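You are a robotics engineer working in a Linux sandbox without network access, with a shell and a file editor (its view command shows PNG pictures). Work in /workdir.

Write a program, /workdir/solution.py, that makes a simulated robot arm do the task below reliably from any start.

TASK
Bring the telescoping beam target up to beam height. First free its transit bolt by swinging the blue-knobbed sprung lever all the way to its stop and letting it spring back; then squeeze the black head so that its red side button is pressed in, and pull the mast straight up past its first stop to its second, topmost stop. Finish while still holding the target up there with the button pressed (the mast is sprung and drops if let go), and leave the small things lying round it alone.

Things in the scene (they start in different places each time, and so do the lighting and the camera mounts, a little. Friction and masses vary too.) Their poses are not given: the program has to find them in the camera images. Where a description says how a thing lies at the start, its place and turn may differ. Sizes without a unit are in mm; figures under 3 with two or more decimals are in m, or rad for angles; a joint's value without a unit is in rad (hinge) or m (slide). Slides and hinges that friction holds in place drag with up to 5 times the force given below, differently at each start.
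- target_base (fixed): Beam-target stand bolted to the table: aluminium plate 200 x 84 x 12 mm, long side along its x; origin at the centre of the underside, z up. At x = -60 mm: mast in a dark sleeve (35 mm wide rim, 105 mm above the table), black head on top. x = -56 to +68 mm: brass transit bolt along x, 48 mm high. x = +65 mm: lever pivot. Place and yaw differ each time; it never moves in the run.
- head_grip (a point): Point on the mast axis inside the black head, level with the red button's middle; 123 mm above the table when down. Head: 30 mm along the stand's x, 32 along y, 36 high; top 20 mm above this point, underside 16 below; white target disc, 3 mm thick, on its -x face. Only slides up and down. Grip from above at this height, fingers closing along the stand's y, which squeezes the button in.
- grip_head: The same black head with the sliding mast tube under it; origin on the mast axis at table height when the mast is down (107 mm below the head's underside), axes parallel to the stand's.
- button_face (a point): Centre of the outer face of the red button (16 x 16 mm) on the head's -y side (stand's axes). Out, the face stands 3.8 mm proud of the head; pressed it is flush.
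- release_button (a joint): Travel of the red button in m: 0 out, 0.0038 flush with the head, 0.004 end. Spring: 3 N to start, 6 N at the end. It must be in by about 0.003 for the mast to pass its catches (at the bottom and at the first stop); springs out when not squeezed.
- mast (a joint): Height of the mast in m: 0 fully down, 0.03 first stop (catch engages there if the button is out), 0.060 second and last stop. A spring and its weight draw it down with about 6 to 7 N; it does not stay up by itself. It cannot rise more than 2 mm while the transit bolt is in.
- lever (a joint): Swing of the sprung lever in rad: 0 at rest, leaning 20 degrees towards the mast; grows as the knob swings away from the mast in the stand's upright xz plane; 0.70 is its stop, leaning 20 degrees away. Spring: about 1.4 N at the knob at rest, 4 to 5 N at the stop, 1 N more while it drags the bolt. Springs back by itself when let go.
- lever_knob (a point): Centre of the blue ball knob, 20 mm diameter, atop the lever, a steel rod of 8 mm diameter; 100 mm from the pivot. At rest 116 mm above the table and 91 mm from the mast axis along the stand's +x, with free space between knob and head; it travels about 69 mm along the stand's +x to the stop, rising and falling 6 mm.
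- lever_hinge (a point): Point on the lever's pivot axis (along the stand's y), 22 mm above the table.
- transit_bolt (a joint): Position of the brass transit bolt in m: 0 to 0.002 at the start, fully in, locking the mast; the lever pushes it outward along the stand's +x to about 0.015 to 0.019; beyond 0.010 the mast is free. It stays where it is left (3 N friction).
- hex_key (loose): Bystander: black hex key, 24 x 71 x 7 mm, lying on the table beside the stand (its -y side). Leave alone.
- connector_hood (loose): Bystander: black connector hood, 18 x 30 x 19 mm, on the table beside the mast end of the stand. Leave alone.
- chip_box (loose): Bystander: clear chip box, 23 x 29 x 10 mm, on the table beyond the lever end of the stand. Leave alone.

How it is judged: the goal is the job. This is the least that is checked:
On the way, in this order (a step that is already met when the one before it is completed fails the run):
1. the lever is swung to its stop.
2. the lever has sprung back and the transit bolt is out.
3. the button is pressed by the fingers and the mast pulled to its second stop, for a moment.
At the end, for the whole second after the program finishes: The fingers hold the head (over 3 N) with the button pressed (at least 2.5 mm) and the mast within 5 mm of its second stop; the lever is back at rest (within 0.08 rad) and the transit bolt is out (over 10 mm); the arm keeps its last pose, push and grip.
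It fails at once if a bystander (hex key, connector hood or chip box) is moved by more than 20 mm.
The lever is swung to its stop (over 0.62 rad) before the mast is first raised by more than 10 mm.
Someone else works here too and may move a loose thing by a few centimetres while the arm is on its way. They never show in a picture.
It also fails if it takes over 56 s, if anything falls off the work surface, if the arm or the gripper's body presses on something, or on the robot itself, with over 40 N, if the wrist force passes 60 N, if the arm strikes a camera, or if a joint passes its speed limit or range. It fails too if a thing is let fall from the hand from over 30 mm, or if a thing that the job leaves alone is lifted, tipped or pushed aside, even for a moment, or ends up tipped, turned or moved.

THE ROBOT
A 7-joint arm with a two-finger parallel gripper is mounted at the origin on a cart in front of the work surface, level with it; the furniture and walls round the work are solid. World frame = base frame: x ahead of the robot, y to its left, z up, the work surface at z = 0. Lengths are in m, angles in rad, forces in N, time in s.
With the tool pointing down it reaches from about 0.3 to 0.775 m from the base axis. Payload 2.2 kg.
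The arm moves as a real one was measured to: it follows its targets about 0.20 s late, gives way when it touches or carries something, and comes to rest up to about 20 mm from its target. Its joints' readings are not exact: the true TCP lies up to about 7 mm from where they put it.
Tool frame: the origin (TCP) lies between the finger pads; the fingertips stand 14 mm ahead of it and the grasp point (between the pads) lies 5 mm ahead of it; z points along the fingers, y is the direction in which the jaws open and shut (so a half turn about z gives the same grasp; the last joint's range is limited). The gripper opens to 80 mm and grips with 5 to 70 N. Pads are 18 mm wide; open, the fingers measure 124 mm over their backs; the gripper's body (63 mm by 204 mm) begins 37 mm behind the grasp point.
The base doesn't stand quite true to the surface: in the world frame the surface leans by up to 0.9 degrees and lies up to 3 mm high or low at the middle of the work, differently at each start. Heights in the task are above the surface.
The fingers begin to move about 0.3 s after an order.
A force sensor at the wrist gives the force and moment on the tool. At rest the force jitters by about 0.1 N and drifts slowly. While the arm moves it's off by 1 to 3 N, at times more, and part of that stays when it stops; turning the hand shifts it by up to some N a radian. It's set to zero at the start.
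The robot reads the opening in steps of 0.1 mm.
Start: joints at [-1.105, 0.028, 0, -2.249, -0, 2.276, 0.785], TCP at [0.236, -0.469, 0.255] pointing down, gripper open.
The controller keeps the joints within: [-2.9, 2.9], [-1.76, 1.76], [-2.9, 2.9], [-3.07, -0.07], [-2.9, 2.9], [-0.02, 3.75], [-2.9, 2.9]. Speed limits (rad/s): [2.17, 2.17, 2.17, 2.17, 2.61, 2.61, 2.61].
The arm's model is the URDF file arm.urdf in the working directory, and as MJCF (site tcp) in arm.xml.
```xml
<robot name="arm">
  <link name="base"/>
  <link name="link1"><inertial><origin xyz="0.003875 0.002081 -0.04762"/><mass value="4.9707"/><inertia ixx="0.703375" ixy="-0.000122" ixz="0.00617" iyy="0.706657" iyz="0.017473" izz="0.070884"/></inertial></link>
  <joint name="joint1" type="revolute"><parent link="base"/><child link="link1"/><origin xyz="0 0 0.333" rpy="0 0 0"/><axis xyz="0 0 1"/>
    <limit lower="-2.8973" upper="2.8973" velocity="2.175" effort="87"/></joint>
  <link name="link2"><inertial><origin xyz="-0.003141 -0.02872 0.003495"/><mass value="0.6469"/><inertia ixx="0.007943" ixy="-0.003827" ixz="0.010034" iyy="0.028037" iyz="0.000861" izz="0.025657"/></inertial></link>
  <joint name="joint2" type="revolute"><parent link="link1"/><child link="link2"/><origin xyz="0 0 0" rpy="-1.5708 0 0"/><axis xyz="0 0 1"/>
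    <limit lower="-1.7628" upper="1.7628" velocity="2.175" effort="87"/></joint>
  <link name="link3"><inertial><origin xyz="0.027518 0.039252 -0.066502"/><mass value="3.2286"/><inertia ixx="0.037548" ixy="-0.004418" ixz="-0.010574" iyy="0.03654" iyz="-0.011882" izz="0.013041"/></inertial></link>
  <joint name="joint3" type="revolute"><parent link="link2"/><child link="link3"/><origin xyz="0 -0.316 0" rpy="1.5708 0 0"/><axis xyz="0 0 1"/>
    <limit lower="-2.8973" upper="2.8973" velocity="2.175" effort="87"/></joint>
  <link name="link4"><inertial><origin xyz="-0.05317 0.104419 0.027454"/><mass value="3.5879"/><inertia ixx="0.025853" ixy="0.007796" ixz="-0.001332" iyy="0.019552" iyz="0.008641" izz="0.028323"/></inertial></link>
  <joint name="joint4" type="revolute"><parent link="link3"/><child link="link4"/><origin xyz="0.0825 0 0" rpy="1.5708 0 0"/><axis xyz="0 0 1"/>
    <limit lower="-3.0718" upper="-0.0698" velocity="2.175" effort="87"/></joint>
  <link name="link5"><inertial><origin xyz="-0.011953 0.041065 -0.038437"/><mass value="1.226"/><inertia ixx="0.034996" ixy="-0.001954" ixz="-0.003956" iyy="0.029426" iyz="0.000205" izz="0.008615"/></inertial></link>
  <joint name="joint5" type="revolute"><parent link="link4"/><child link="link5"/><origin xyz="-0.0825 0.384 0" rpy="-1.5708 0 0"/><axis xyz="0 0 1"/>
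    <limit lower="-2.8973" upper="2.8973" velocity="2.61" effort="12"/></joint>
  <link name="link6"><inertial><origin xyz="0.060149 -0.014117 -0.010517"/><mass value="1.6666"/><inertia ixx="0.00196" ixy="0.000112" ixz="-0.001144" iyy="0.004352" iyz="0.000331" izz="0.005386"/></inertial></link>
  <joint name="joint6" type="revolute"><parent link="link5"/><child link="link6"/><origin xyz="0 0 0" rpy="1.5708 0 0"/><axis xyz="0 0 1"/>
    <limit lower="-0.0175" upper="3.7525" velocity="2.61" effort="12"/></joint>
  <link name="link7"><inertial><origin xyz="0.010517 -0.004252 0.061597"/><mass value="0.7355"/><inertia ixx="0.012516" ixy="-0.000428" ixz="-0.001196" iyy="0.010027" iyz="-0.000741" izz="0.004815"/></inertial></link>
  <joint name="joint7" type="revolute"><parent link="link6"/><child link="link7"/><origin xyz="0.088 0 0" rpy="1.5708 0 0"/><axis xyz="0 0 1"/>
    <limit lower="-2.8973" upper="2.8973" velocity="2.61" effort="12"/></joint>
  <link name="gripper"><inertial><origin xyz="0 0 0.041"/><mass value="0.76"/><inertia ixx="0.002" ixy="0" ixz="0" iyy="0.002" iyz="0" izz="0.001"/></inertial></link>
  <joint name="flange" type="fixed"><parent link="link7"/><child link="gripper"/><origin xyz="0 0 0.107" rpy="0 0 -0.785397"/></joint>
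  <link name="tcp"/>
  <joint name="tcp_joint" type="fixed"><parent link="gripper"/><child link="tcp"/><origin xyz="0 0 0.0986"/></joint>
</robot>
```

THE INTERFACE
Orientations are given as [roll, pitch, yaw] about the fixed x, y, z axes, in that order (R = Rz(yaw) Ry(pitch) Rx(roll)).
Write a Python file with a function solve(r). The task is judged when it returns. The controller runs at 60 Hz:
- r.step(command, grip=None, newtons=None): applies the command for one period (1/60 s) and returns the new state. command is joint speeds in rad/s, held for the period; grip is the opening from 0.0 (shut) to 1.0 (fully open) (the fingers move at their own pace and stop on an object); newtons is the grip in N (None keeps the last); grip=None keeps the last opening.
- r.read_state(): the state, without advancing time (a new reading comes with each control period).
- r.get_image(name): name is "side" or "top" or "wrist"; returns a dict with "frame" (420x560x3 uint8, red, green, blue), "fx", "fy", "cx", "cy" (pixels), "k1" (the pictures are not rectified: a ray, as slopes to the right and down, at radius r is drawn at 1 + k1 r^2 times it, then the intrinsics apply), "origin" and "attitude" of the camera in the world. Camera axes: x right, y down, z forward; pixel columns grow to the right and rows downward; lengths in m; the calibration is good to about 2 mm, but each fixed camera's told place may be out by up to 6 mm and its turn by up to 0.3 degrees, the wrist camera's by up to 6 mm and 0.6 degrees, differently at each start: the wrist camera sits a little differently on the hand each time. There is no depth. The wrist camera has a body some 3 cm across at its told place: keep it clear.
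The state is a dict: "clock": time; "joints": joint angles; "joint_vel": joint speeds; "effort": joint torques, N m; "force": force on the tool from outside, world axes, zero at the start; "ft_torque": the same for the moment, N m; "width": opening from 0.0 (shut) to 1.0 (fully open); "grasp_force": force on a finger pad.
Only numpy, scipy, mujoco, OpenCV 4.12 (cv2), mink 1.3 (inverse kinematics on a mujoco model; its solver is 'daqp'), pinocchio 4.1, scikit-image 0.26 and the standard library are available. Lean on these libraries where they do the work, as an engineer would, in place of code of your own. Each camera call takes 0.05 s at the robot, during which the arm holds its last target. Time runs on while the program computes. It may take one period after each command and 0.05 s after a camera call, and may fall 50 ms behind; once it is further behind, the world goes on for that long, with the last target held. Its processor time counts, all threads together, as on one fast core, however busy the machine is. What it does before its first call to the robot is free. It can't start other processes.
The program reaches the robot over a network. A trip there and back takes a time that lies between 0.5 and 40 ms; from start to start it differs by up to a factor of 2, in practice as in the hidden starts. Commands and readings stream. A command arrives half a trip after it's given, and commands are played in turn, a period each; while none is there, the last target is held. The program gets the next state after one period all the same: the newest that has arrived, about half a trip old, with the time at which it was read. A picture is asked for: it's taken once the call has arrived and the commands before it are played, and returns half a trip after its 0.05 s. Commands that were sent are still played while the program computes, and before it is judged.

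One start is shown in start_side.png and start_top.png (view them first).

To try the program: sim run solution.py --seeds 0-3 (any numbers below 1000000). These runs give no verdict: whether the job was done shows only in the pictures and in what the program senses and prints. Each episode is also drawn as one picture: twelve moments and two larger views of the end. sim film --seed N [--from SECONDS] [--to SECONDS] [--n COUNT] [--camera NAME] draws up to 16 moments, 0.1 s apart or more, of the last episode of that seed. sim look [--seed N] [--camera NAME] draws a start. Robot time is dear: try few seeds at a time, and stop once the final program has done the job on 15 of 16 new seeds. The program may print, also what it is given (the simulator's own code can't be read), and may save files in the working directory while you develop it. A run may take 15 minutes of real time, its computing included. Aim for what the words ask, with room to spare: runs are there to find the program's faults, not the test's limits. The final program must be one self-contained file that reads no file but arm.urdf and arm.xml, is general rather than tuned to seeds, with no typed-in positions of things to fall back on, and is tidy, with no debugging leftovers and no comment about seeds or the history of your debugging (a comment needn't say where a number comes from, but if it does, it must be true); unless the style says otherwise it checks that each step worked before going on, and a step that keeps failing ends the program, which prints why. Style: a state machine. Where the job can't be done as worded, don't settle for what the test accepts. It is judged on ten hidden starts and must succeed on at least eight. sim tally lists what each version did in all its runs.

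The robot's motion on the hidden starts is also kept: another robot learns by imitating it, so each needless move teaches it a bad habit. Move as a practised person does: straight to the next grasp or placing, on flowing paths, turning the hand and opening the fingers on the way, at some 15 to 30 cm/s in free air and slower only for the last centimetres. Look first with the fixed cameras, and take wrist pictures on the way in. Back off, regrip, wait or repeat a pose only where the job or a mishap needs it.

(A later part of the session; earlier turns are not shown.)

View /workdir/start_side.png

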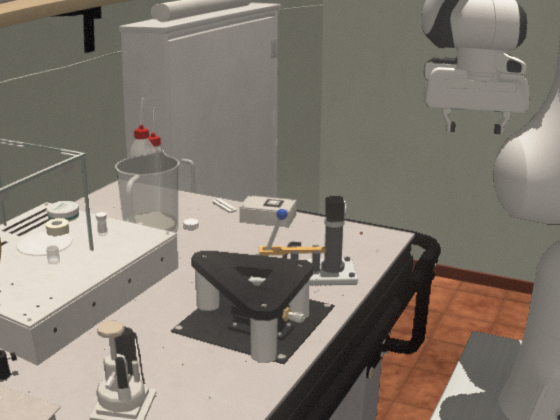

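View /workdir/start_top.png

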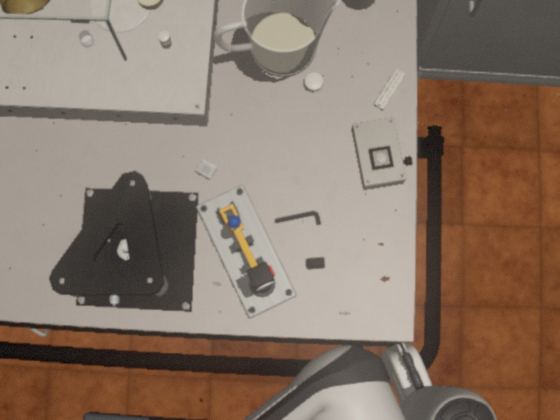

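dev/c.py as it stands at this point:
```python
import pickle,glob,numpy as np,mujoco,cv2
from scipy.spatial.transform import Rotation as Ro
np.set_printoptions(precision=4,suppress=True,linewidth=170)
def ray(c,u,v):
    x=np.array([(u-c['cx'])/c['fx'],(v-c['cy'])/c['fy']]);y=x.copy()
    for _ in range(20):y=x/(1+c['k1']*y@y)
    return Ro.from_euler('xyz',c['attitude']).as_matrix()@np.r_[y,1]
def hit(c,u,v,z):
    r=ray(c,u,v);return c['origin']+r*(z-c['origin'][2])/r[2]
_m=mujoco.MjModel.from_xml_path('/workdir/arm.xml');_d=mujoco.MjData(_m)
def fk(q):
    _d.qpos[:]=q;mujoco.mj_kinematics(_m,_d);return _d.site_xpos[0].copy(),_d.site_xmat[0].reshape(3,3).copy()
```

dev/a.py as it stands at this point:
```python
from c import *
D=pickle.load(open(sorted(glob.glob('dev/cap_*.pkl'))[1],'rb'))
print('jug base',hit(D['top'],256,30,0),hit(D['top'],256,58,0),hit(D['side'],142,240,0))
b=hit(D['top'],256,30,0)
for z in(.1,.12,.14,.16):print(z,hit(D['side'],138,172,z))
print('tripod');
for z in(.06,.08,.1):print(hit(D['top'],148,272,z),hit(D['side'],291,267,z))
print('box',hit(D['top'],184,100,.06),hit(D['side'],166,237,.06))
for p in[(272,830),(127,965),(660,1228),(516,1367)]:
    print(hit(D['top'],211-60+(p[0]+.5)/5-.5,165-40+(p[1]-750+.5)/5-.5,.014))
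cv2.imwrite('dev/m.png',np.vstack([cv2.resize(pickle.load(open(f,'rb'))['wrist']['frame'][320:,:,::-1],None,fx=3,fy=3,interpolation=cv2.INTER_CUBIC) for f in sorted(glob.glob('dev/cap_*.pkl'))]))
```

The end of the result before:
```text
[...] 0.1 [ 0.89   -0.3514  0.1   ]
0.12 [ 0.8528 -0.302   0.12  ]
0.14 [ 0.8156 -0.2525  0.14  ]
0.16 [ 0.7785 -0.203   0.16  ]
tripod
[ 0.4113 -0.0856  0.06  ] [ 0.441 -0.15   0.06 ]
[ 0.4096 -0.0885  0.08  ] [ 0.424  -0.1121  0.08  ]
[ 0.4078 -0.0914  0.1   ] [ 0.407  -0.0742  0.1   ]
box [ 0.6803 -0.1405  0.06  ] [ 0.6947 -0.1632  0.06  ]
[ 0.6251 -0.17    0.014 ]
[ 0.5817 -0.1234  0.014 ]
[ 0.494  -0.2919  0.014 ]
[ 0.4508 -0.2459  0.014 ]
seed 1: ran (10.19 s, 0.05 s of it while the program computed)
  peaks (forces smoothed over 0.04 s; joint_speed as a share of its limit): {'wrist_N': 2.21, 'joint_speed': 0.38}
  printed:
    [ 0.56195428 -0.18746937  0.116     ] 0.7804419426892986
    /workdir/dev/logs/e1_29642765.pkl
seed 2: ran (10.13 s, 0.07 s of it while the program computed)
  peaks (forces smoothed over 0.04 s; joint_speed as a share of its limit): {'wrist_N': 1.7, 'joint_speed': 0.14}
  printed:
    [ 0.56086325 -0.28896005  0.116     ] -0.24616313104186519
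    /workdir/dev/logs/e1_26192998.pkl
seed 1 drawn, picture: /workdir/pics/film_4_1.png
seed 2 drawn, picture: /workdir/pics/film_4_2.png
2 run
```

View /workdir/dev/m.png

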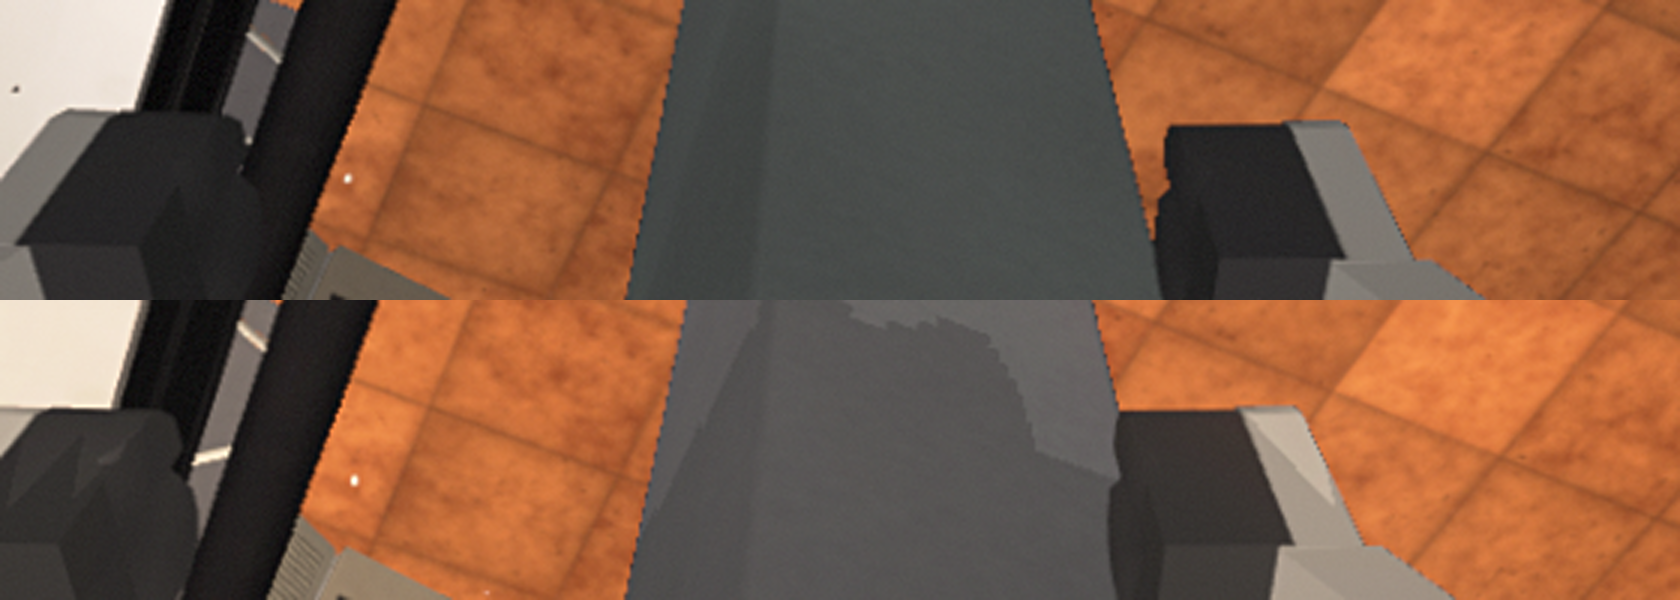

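```bash
cd /workdir; cat > dev/a.py <<'E'
from c import *
rows=[]
for f in sorted(glob.glob('dev/logs/e1*')):
    L=pickle.load(open(f,'rb'));W=[i for i in L['imgs'] if i['name']=='wrist'][1:]
    I=[i['frame'][...,::-1] for i in W];rows+=[np.hstack(I[:4]),np.hstack(I[4:8])]
    q=np.array([-1.105,0.028,0,-2.249,0,2.276,0.785])
    for n,s in enumerate(L['rows']):
        q=q+s['cmd']/60
        if n%15==0:
            a,Ra=fk(q);b,Rb=fk(s['joints']);print(n,'%.3f'%s['clock'],a*1e3//1,((b-a)*1e3).round(1),np.degrees(Ro.from_matrix(Rb@Ra.T).as_rotvec()).round(1),s['force'].round(1),round(s['width'],2),((s['joints']-q)*1e3).round())
    for i in W:
        p,R=fk(i['after']['joints']);p0,R0=fk(i['before']['joints']);print(i['before']['clock'],i['after']['clock'],R.T@(i['origin']-p),R0.T@(i['origin']-p0))
cv2.imwrite('dev/m.png',np.vstack(rows))
E
python3 dev/a.py; python3 -c "import matplotlib"
```

View /workdir/dev/m.png

View /workdir/pics/film_4_1.png

```text
0 0.292 [ 235. -469.  254.] [-0.5  0.9 -4.4] [0.5 0.2 0. ] [0.1 0.1 0.1] 1.0 [-0.  8.  0. -0.  0. -2. -0.]
15 0.542 [ 241. -466.  254.] [-6.  -2.7 -4.2] [ 0.5  0.3 -0.9] [-0.  -0.2 -0.1] 1.0 [-6.  9. -6.  2.  0. -2.  4.]
30 0.792 [ 268. -448.  253.] [-25.  -15.9  -3.5] [ 0.5  0.3 -4.5] [-0.8 -0.9  0.5] 1.0 [-31.  14. -26.  10.   1.  -6.  21.]
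45 1.042 [ 319. -415.  252.] [-42.  -28.1  -3.2] [ 0.6  0.3 -8.1] [-0.9 -0.7  0.6] 1.0 [-52.   8. -45.   4.   4.  -9.  41.]
60 1.292 [ 385. -372.  250.] [-52.6 -30.5  -2.2] [  0.8   0.4 -10.1] [ 0.8 -1.9  0.2] 1.0 [-61. -28. -54. -38.  15.  -4.  52.]
75 1.542 [ 450. -330.  248.] [-54.3 -23.1  -1.7] [  0.8   0.3 -10. ] [ 0.   1.2 -1.5] 1.0 [-54. -71. -47. -92.  36.  12.  53.]
90 1.858 [ 499. -299.  246.] [-35.4  -9.5  -2.9] [ 0.4 -0.2 -6.7] [ 0.2  0.1 -0.6] 1.0 [-29. -67. -25. -97.  36.  34.  45.]
105 2.183 [ 523. -283.  246.] [-16.   -0.   -4.8] [ 0.3 -0.5 -3.2] [ 1.3  2.1 -0. ] 1.0 [-11. -36.  -8. -64.  24.  36.  26.]
120 2.433 [ 526. -281.  246.] [-7.1  3.  -5.9] [ 0.4 -0.4 -1.7] [-0.1  0.3 -0.1] 1.0 [ -3. -15.  -3. -39.  17.  28.  16.]
135 2.683 [ 526. -281.  246.] [-4.1  2.9 -6.3] [ 0.5 -0.4 -1.2] [-0.2  0.4 -0.1] 1.0 [ -2.  -7.  -2. -28.  15.  25.  11.]
150 2.933 [ 526. -281.  246.] [-3.9  2.8 -6.1] [ 0.5 -0.4 -1.1] [ 0.   0.3 -0.2] 1.0 [ -2.  -6.  -2. -27.  14.  24.  10.]
165 3.183 [ 526. -281.  246.] [-3.9  2.8 -6.1] [ 0.5 -0.4 -1.1] [ 0.2  0.3 -0. ] 1.0 [ -2.  -6.  -2. -27.  14.  24.   9.]
180 3.500 [ 526. -281.  245.] [-3.9  2.8 -6.1] [ 0.5 -0.4 -1.1] [0.2 0.1 0. ] 1.0 [ -2.  -6.  -2. -27.  14.  23.   9.]
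195 3.750 [ 526. -281.  231.] [-4.   2.7  8.1] [ 0.5 -0.3 -1.1] [-0.2  0.3  0.7] 1.0 [ -4. -26.   1. -14.  23.  -9.   3.]
210 4.067 [ 526. -281.  192.] [-4.3  2.7 23.6] [ 1.   0.6 -0.5] [ 1.1 -0.1 -0.6] 1.0 [-12. -44.  12.  10.  33. -69. -15.]
225 4.317 [ 526. -281.  176.] [-3.   2.7  9.6] [1.4 0.7 0.2] [ 0.3  0.5 -0.1] 1.0 [-17. -17.  17.   7.  26. -46. -23.]
240 4.567 [ 526. -281.  176.] [-2.9  2.3 -5.8] [1.7 0.8 0.4] [ 0.2  0.4 -0.2] 1.0 [-16.  12.  14.   5.  18. -19. -23.]
255 4.817 [ 526. -281.  176.] [-2.4  2.5 -5.8] [1.7 0.7 0.4] [0.3 0.4 0.1] 0.87 [-15.  13.  14.   5.  18. -18. -23.]
270 5.133 [ 526. -281.  176.] [-2.3  2.6 -5.8] [1.7 0.7 0.4] [0.3 0.2 0.1] 0.47 [-15.  13.  14.   5.  18. -18. -23.]
285 5.383 [ 526. -281.  176.] [-2.3  2.6 -5.8] [1.6 0.7 0.4] [0.3 0.1 0. ] 0.16 [-15.  13.  14.   5.  18. -18. -23.]
300 5.633 [ 526. -281.  176.] [-2.3  2.6 -5.8] [1.6 0.7 0.4] [0.1 0.2 0.3] 0.01 [-15.  13.  14.   5.  18. -18. -23.]
315 5.883 [ 526. -281.  176.] [-2.3  2.6 -5.8] [1.6 0.7 0.4] [0.4 0.2 0.2] 0.01 [-15.  13.  14.   5.  18. -18. -23.]
330 6.208 [ 526. -281.  168.] [-2.3  2.6  1.8] [1.6 0.7 0.4] [0.2 0.2 0.2] 0.01 [-18.  -1.  17.   8.  24. -33. -26.]
345 6.458 [ 526. -281.  148.] [-2.2  2.  15.8] [1.4 0.6 0.4] [0.  0.5 0.8] 0.01 [-21. -28.  22.   8.  31. -56. -31.]
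360 6.708 [ 526. -281.  145.] [-2.9  2.5 -1.2] [1.5 0.7 0.4] [ 0.9  0.3 -1.2] 0.01 [-16.   3.  15.   4.  20. -26. -24.]
375 6.958 [ 526. -281.  146.] [-2.9  2.6 -4.8] [1.6 0.7 0.4] [0.2 0.4 0.1] 0.01 [-15.  10.  14.   4.  19. -19. -24.]
390 7.275 [ 526. -281.  146.] [-2.7  2.7 -4.8] [1.6 0.7 0.4] [0.1 0.1 0.5] 0.01 [-15.  10.  14.   4.  19. -19. -23.]
405 7.525 [ 526. -281.  146.] [-2.7  2.7 -4.8] [1.6 0.7 0.4] [0.2 0.3 0.3] 0.01 [-15.  10.  14.   4.  19. -19. -23.]
420 7.775 [ 526. -281.  146.] [-2.7  2.6 -4.8] [1.6 0.7 0.4] [0.2 0.3 0.1] 0.2 [-15.  10.  14.   4.  19. -19. -23.]
435 8.025 [ 526. -281.  146.] [-2.7  2.7 -4.8] [1.6 0.7 0.4] [0.1 0.3 0.2] 0.51 [-15.  10.  14.   4.  19. -19. -23.]
450 8.275 [ 526. -281.  145.] [-2.7  2.7 -4.8] [1.6 0.7 0.4] [0.1 0.1 0.1] 0.82 [-15.  10.  14.   4.  19. -19. -23.]
465 8.525 [ 526. -281.  145.] [-2.7  2.7 -4.8] [1.6 0.7 0.4] [ 0.2  0.3 -0. ] 1.0 [-15.  10.  14.   4.  19. -19. -23.]
1.6083 1.675 [ 0.0727  0.0307 -0.0785] [ 0.0813  0.0084 -0.0783]
2.0083 2.0833 [ 0.073   0.0234 -0.0788] [ 0.0811  0.0114 -0.0782]
3.4167 3.4833 [ 0.0793  0.0142 -0.0783] [ 0.0793  0.0141 -0.0783]
3.8833 3.95 [ 0.0791  0.0141 -0.0828] [ 0.0793  0.0141 -0.0771]
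4.85 4.9167 [ 0.0793  0.0142 -0.0783] [ 0.0793  0.0141 -0.0783]
5.9167 5.9917 [ 0.0793  0.0142 -0.0783] [ 0.0793  0.0141 -0.0783]
7.1917 7.2583 [ 0.0793  0.0142 -0.0783] [ 0.0793  0.0141 -0.0783]
8.7583 8.825 [ 0.0793  0.0141 -0.0783] [ 0.0793  0.0141 -0.0783]
0 0.275 [ 235. -469.  254.] [-0.5  0.9 -4.3] [ 0.5  0.2 -0. ] [-0.1 -0.2 -0.3] 1.0 [-0.  8.  0. -0.  0. -2.  0.]
15 0.525 [ 241. -464.  254.] [-6.2 -4.  -4.2] [ 0.5  0.3 -2.1] [ 0.  0. -0.] 1.0 [-7. 12. -7.  6.  0. -3. 22.]
30 0.775 [ 269. -440.  253.] [-25.7 -22.6  -4.2] [ 0.6  0.3 -9.5] [-0.6  0.1 -1. ] 1.0 [-35.  31. -30.  29.   0. -10. 101.]
45 1.025 [ 322. -395.  252.] [-43.2 -42.2  -7.1] [  1.    0.7 -17.2] [-1.  -0.6 -0.2] 1.0 [-63.  45. -54.  41.  -1. -18. 185.]
60 1.275 [ 391. -337.  250.] [-51.7 -50.4  -7. ] [  1.1   1.1 -21.8] [0.7 1.3 1. ] 1.0 [-75.  19. -66.  11.   3. -19. 238.]
75 1.525 [ 458. -280.  248.] [-53.9 -41.   -4.4] [  0.9   1.  -21.7] [0.9 1.3 0.3] 1.0 [-63. -42. -63. -59.  27.  -4. 236.]
90 1.858 [ 508. -237.  246.] [-38.  -16.1  -1.4] [  0.5   0.4 -14. ] [0.  2.5 2.2] 1.0 [-28. -72. -36. -91.  42.  16. 157.]
105 2.183 [ 533. -216.  246.] [-18.5  -3.7  -3.9] [ 0.3 -0.3 -6.2] [ 1.7  3.5 -0.4] 1.0 [-12. -41. -13. -65.  29.  30.  69.]
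120 2.433 [ 537. -213.  245.] [-8.   1.9 -5.8] [ 0.4 -0.4 -2.5] [-0.2  1.6 -0. ] 1.0 [ -3. -17.  -4. -40.  18.  29.  29.]
135 2.683 [ 537. -213.  246.] [-4.4  2.3 -6.2] [ 0.5 -0.4 -1.3] [0.2 1.9 0.1] 1.0 [ -2.  -7.  -2. -27.  15.  25.  12.]
150 2.933 [ 537. -213.  246.] [-4.2  2.1 -6. ] [ 0.5 -0.4 -1.2] [-0.3  2.   0.1] 1.0 [ -2.  -6.  -2. -26.  14.  24.   9.]
165 3.183 [ 537. -213.  246.] [-4.2  2.1 -6. ] [ 0.5 -0.4 -1.1] [-0.1  2.3 -0. ] 1.0 [ -2.  -6.  -2. -26.  14.  24.   9.]
180 3.517 [ 537. -213.  245.] [-4.2  2.1 -6. ] [ 0.5 -0.4 -1.1] [-0.2  2.1 -0.1] 1.0 [ -2.  -6.  -2. -26.  14.  24.   9.]
195 3.767 [ 537. -213.  231.] [-4.2  2.1  8.3] [ 0.5 -0.3 -1.1] [-0.1  2.4 -0.2] 1.0 [ -5. -27.   2. -13.  26.  -9.   1.]
210 4.092 [ 537. -213.  192.] [-4.5  2.  24.1] [ 0.9  0.7 -0.3] [ 0.1  2.  -0.5] 1.0 [-15. -47.  15.  10.  40. -70. -24.]
225 4.342 [ 537. -213.  176.] [-3.4  1.8 11.3] [1.2 0.8 0.3] [0.2 1.7 0.1] 1.0 [-19. -21.  19.   7.  31. -48. -29.]
240 4.592 [ 537. -213.  175.] [-3.3  1.8 -5.2] [1.6 1.  0.4] [ 0.   1.8 -0.4] 1.0 [-17.  12.  15.   4.  19. -19. -24.]
255 4.842 [ 537. -213.  176.] [-2.8  2.2 -5.3] [1.5 0.9 0.4] [0.1 2.  0.1] 0.88 [-16.  12.  15.   4.  19. -17. -23.]
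270 5.167 [ 537. -213.  176.] [-2.7  2.2 -5.3] [1.5 0.9 0.4] [-0.1  2.   0.1] 0.47 [-16.  12.  15.   4.  19. -17. -23.]
285 5.417 [ 537. -213.  176.] [-2.7  2.2 -5.3] [1.5 0.9 0.4] [0.2 2.  0.2] 0.16 [-16.  12.  15.   4.  19. -17. -23.]
300 5.667 [ 537. -213.  175.] [-2.7  2.2 -5.3] [1.5 0.9 0.4] [-0.2  1.9  0.4] 0.01 [-16.  12.  15.   4.  19. -17. -23.]
315 5.917 [ 537. -213.  176.] [-2.7  2.2 -5.3] [1.5 0.9 0.4] [-0.   1.7  0.2] 0.01 [-16.  12.  15.   4.  19. -17. -23.]
330 6.250 [ 537. -213.  168.] [-2.7  2.2  2.3] [1.5 0.9 0.4] [-0.1  2.1  0.4] 0.01 [-19.  -2.  19.   7.  27. -33. -28.]
345 6.500 [ 537. -213.  148.] [-2.5  1.5 16.7] [1.2 0.7 0.4] [0.3 1.5 0.4] 0.01 [-23. -31.  25.   8.  37. -57. -35.]
360 6.750 [ 537. -213.  146.] [-3.3  1.9 -0.3] [1.3 0.9 0.4] [ 0.4  1.9 -0.3] 0.01 [-16.   1.  16.   4.  21. -26. -25.]
375 7.000 [ 537. -213.  146.] [-3.3  2.  -4.4] [1.5 0.9 0.4] [0.2 2.1 0. ] 0.01 [-16.  10.  14.   4.  19. -19. -24.]
390 7.325 [ 537. -213.  146.] [-3.1  2.2 -4.4] [1.5 0.9 0.4] [0.2 1.9 0.1] 0.01 [-15.  10.  14.   4.  19. -18. -24.]
405 7.575 [ 537. -213.  146.] [-3.1  2.2 -4.4] [1.5 0.9 0.4] [0.2 1.8 0.1] 0.01 [-15.  10.  14.   4.  19. -18. -24.]
420 7.825 [ 537. -213.  146.] [-3.1  2.2 -4.4] [1.5 0.9 0.4] [0.2 2.1 0.2] 0.19 [-15.  10.  14.   4.  19. -18. -24.]
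435 8.075 [ 537. -213.  146.] [-3.1  2.2 -4.4] [1.5 0.9 0.4] [0.2 1.9 0.2] 0.5 [-15.  10.  14.   4.  19. -18. -24.]
450 8.325 [ 537. -213.  146.] [-3.1  2.2 -4.4] [1.5 0.9 0.4] [0.2 2.  0.2] 0.81 [-15.  10.  14.   4.  19. -18. -24.]
465 8.575 [ 537. -213.  146.] [-3.1  2.2 -4.4] [1.5 0.9 0.4] [0.  1.7 0.1] 1.0 [-15.  10.  14.   4.  19. -18. -24.]
1.5917 1.675 [ 0.0621  0.0337 -0.0775] [ 0.0859  0.0044 -0.0787]
2.0083 2.0833 [ 0.0694  0.0186 -0.0787] [ 0.0842  0.0115 -0.0782]
3.4167 3.5 [ 0.0793  0.0141 -0.0783] [ 0.0793  0.0141 -0.0783]
3.9 3.975 [ 0.0793  0.014  -0.0826] [ 0.0793  0.0141 -0.0766]
4.875 4.95 [ 0.0793  0.0141 -0.0783] [ 0.0794  0.0141 -0.0783]
5.95 6.0333 [ 0.0793  0.0141 -0.0783] [ 0.0793  0.0141 -0.0783]
7.2333 7.3083 [ 0.0793  0.0141 -0.0783] [ 0.0793  0.0141 -0.0783]
8.8083 8.8833 [ 0.0793  0.0141 -0.0783] [ 0.0793  0.0141 -0.0783]
Traceback (most recent call last):
  File "<string>", line 1, in <module>
    import matplotlib
ModuleNotFoundError: No module named 'matplotlib'
```

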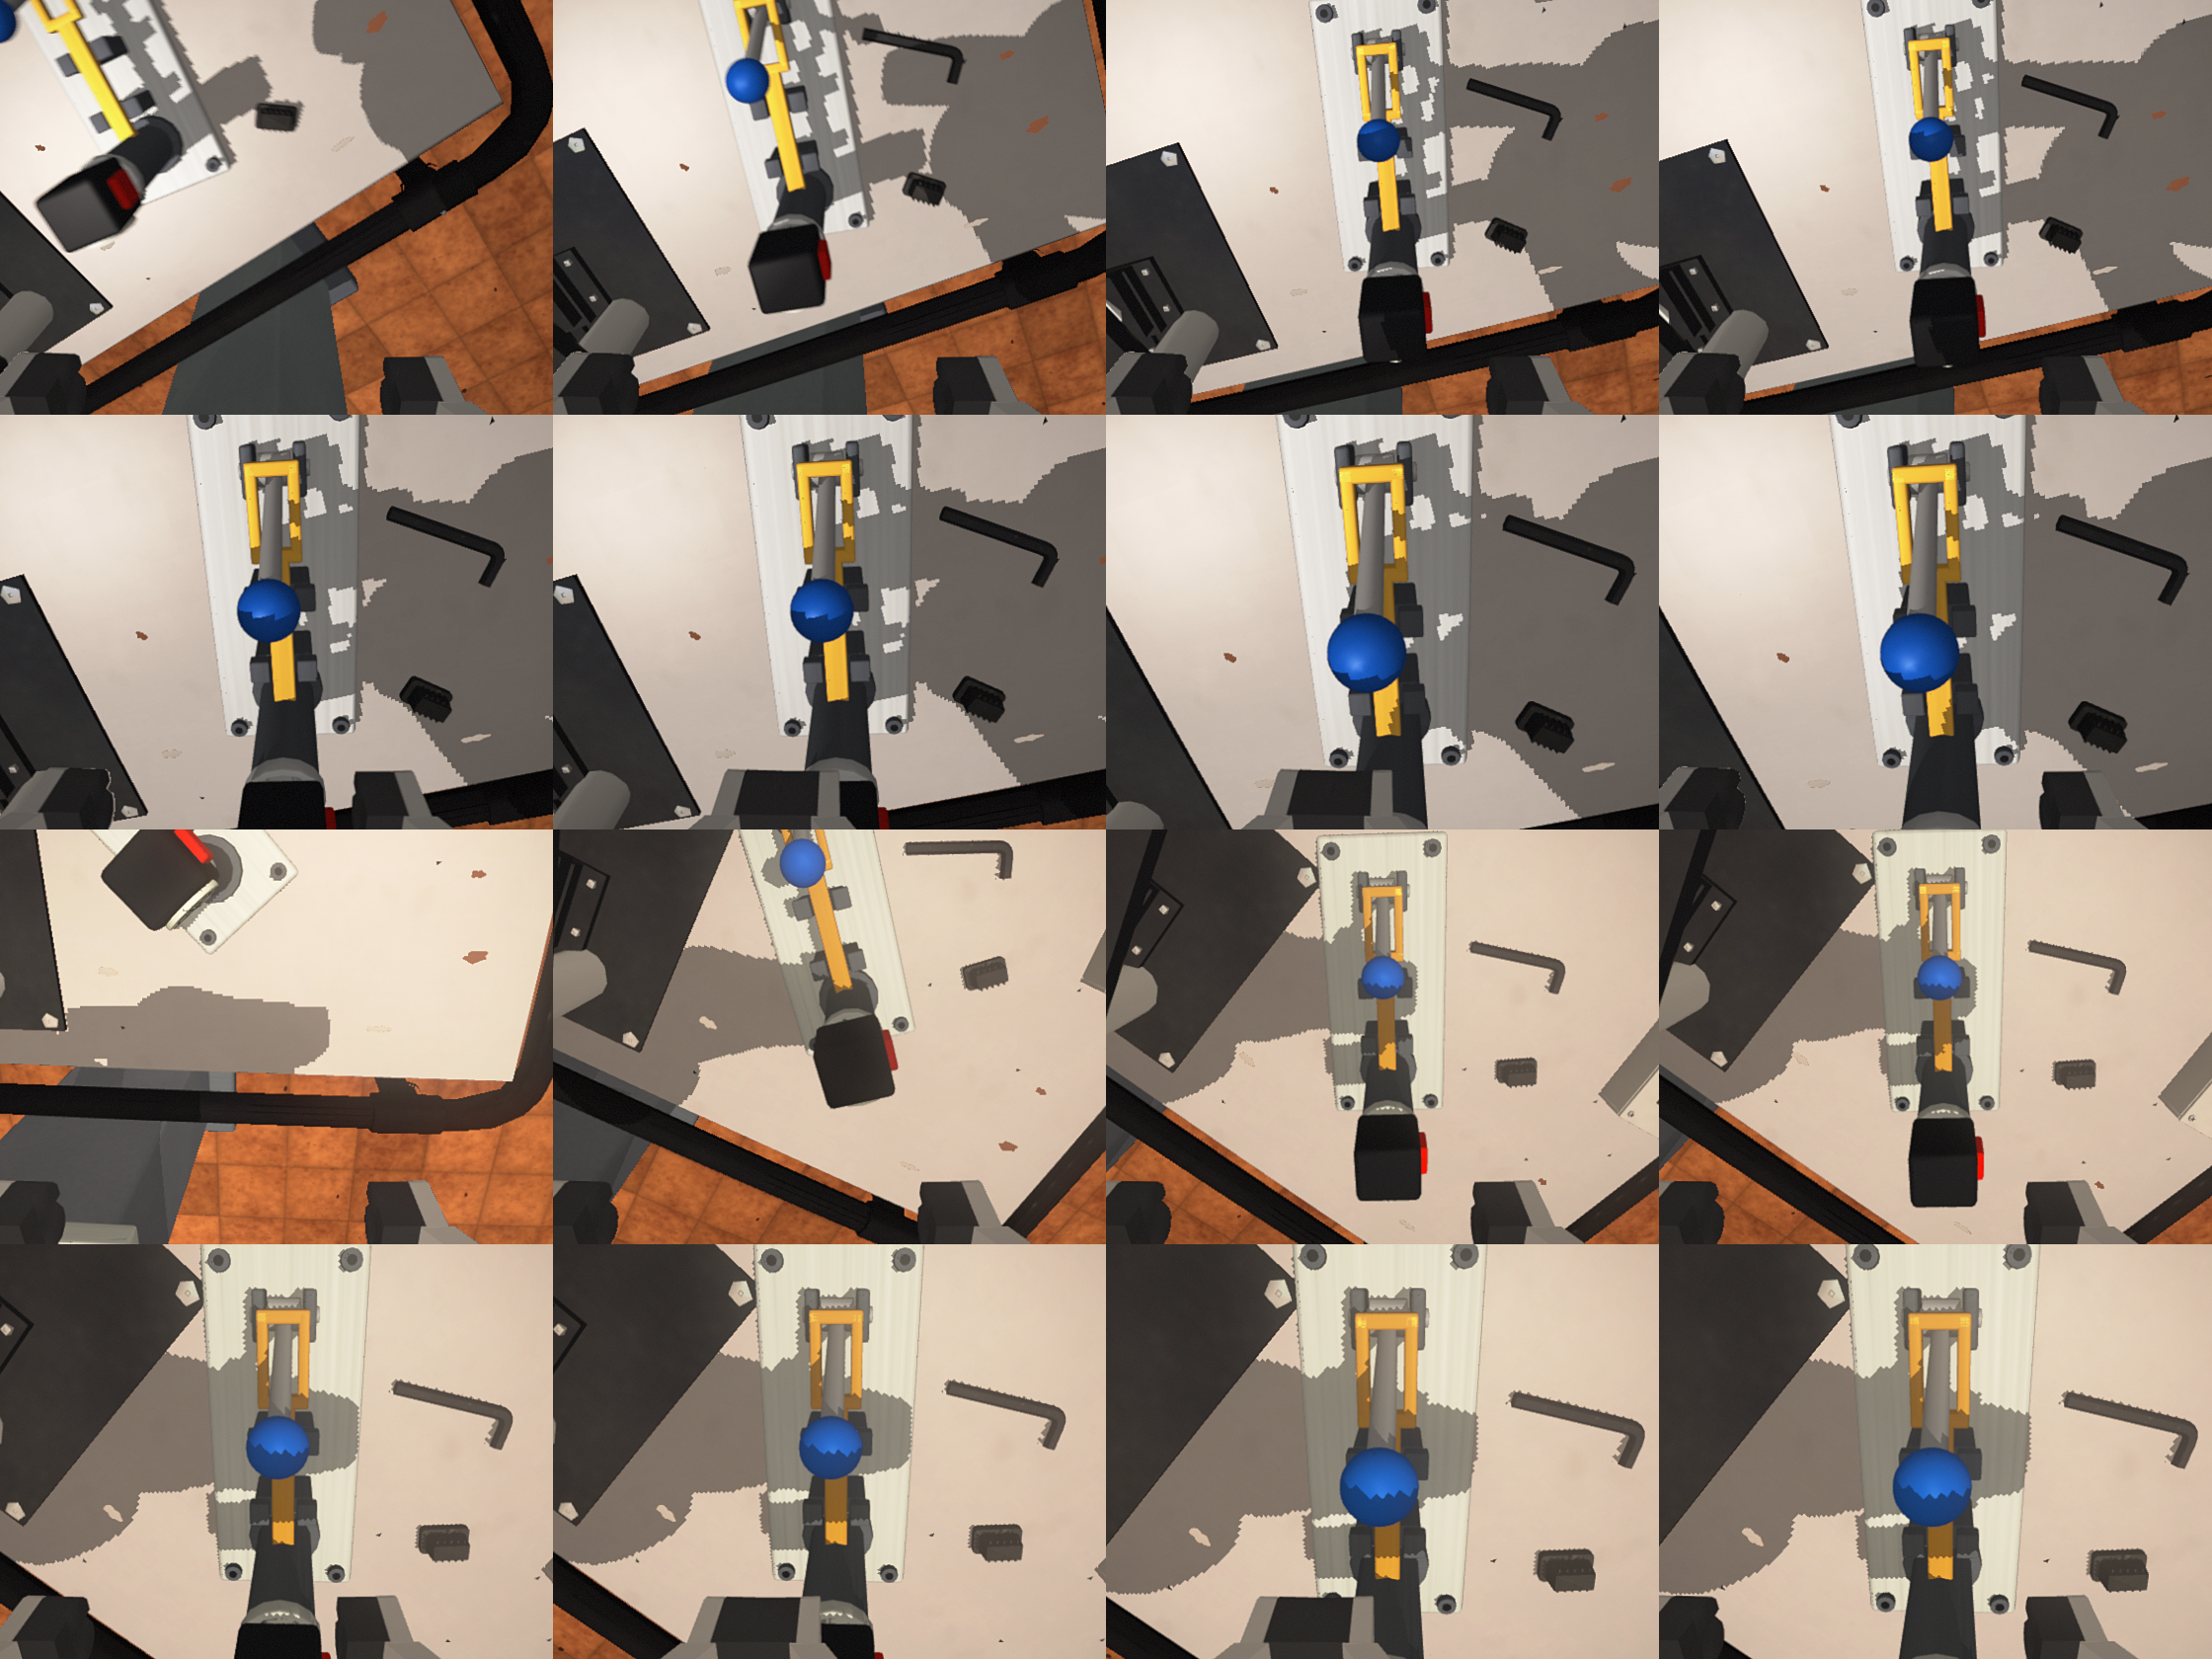

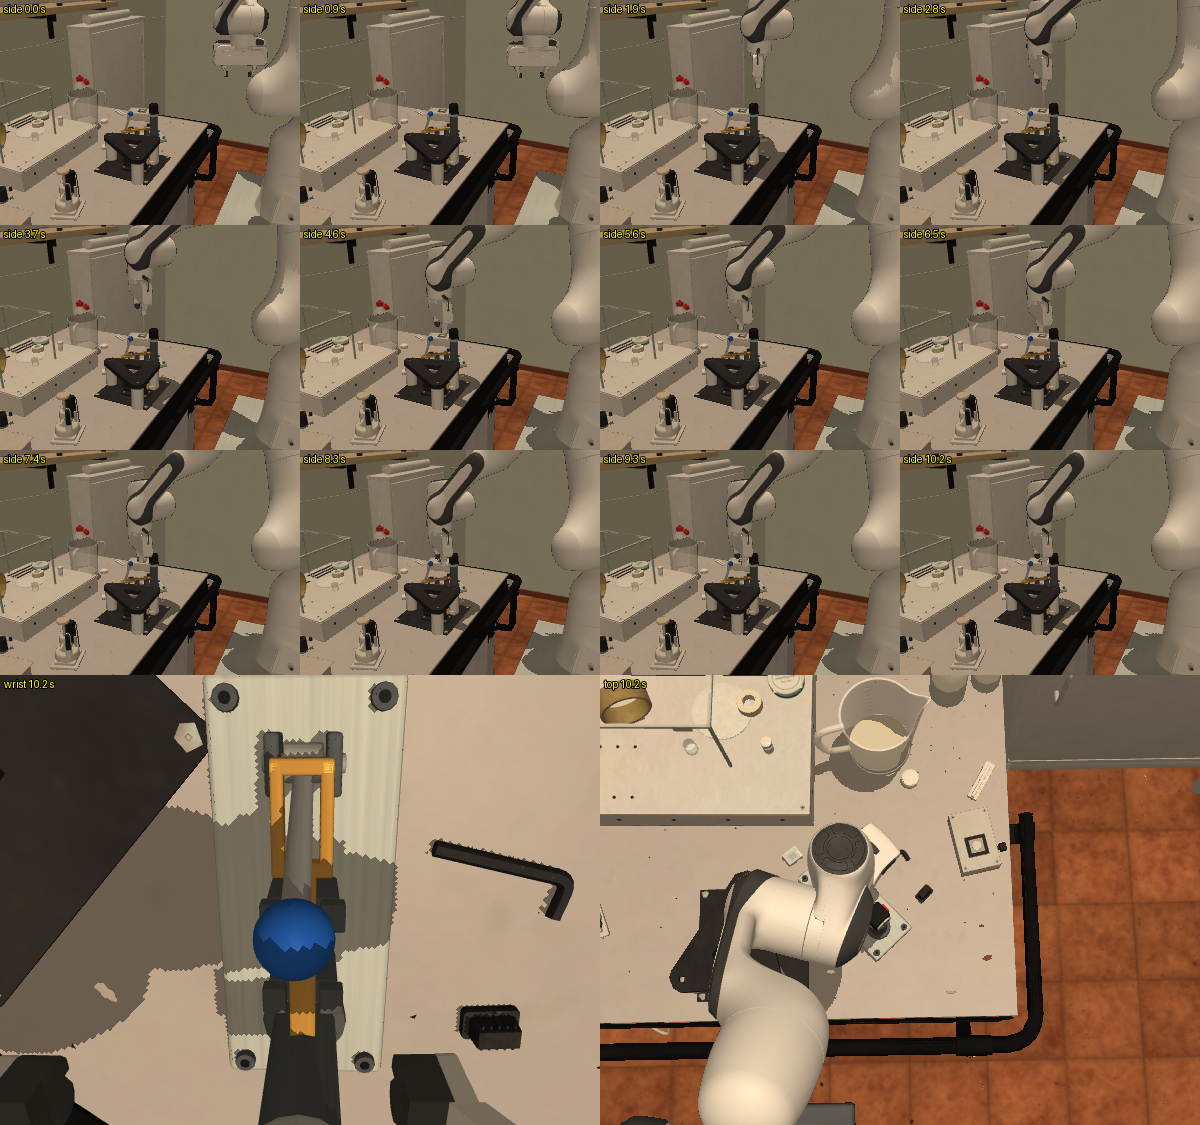

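```bash
cd /workdir; cat > dev/a.py <<'E'
from c import *
rows=[]
for f in sorted(glob.glob('dev/logs/e1*')):
    L=pickle.load(open(f,'rb'));W=[i for i in L['imgs'] if i['name']=='wrist']
    print(W[6]['after']['width'],W[0]['after']['width'])
    rows.append(np.hstack([cv2.resize(np.ascontiguousarray(a[...,::-1]),None,fx=6,fy=6,interpolation=cv2.INTER_NEAREST) for a in (W[7]['frame'][340:,140:310],W[0]['frame'][340:,360:490])]))
cv2.imwrite('dev/m.png',np.vstack(rows))
E
python3 dev/a.py
```

View /workdir/dev/m.png

```text
0.0050683229813664596 0.999726708074534
0.0050683229813664596 0.999726708074534
```

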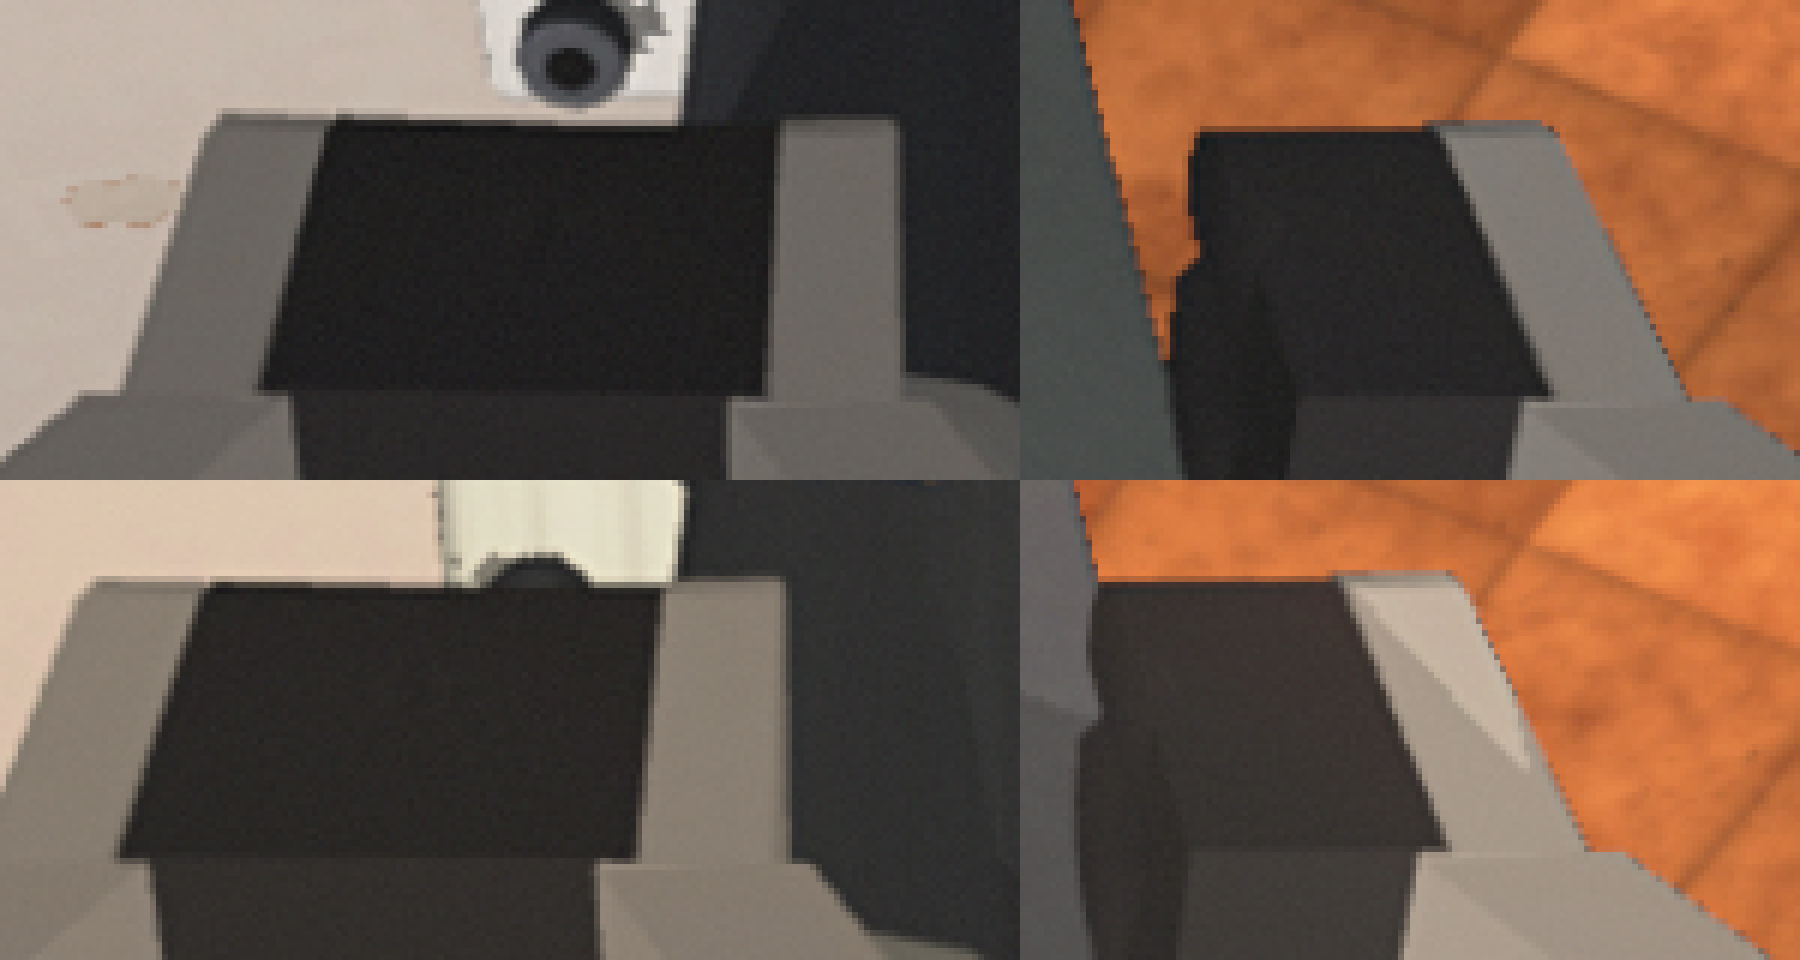

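```bash
cd /workdir; for s in $(seq 1 16); do f=$(sim look --seed $s --camera wrist | awk '{print $2}'); cp $f dev/wr_$s.png; done; python3 -c "
import cv2,numpy as np
I=[cv2.resize(cv2.imread(f'dev/wr_{i}.png')[300:,340:500],None,fx=3,fy=3) for i in range(1,17)]
cv2.imwrite('dev/m.png',np.vstack([np.hstack(I[i*4:i*4+4]) for i in range(4)]))"
```

View /workdir/dev/m.png

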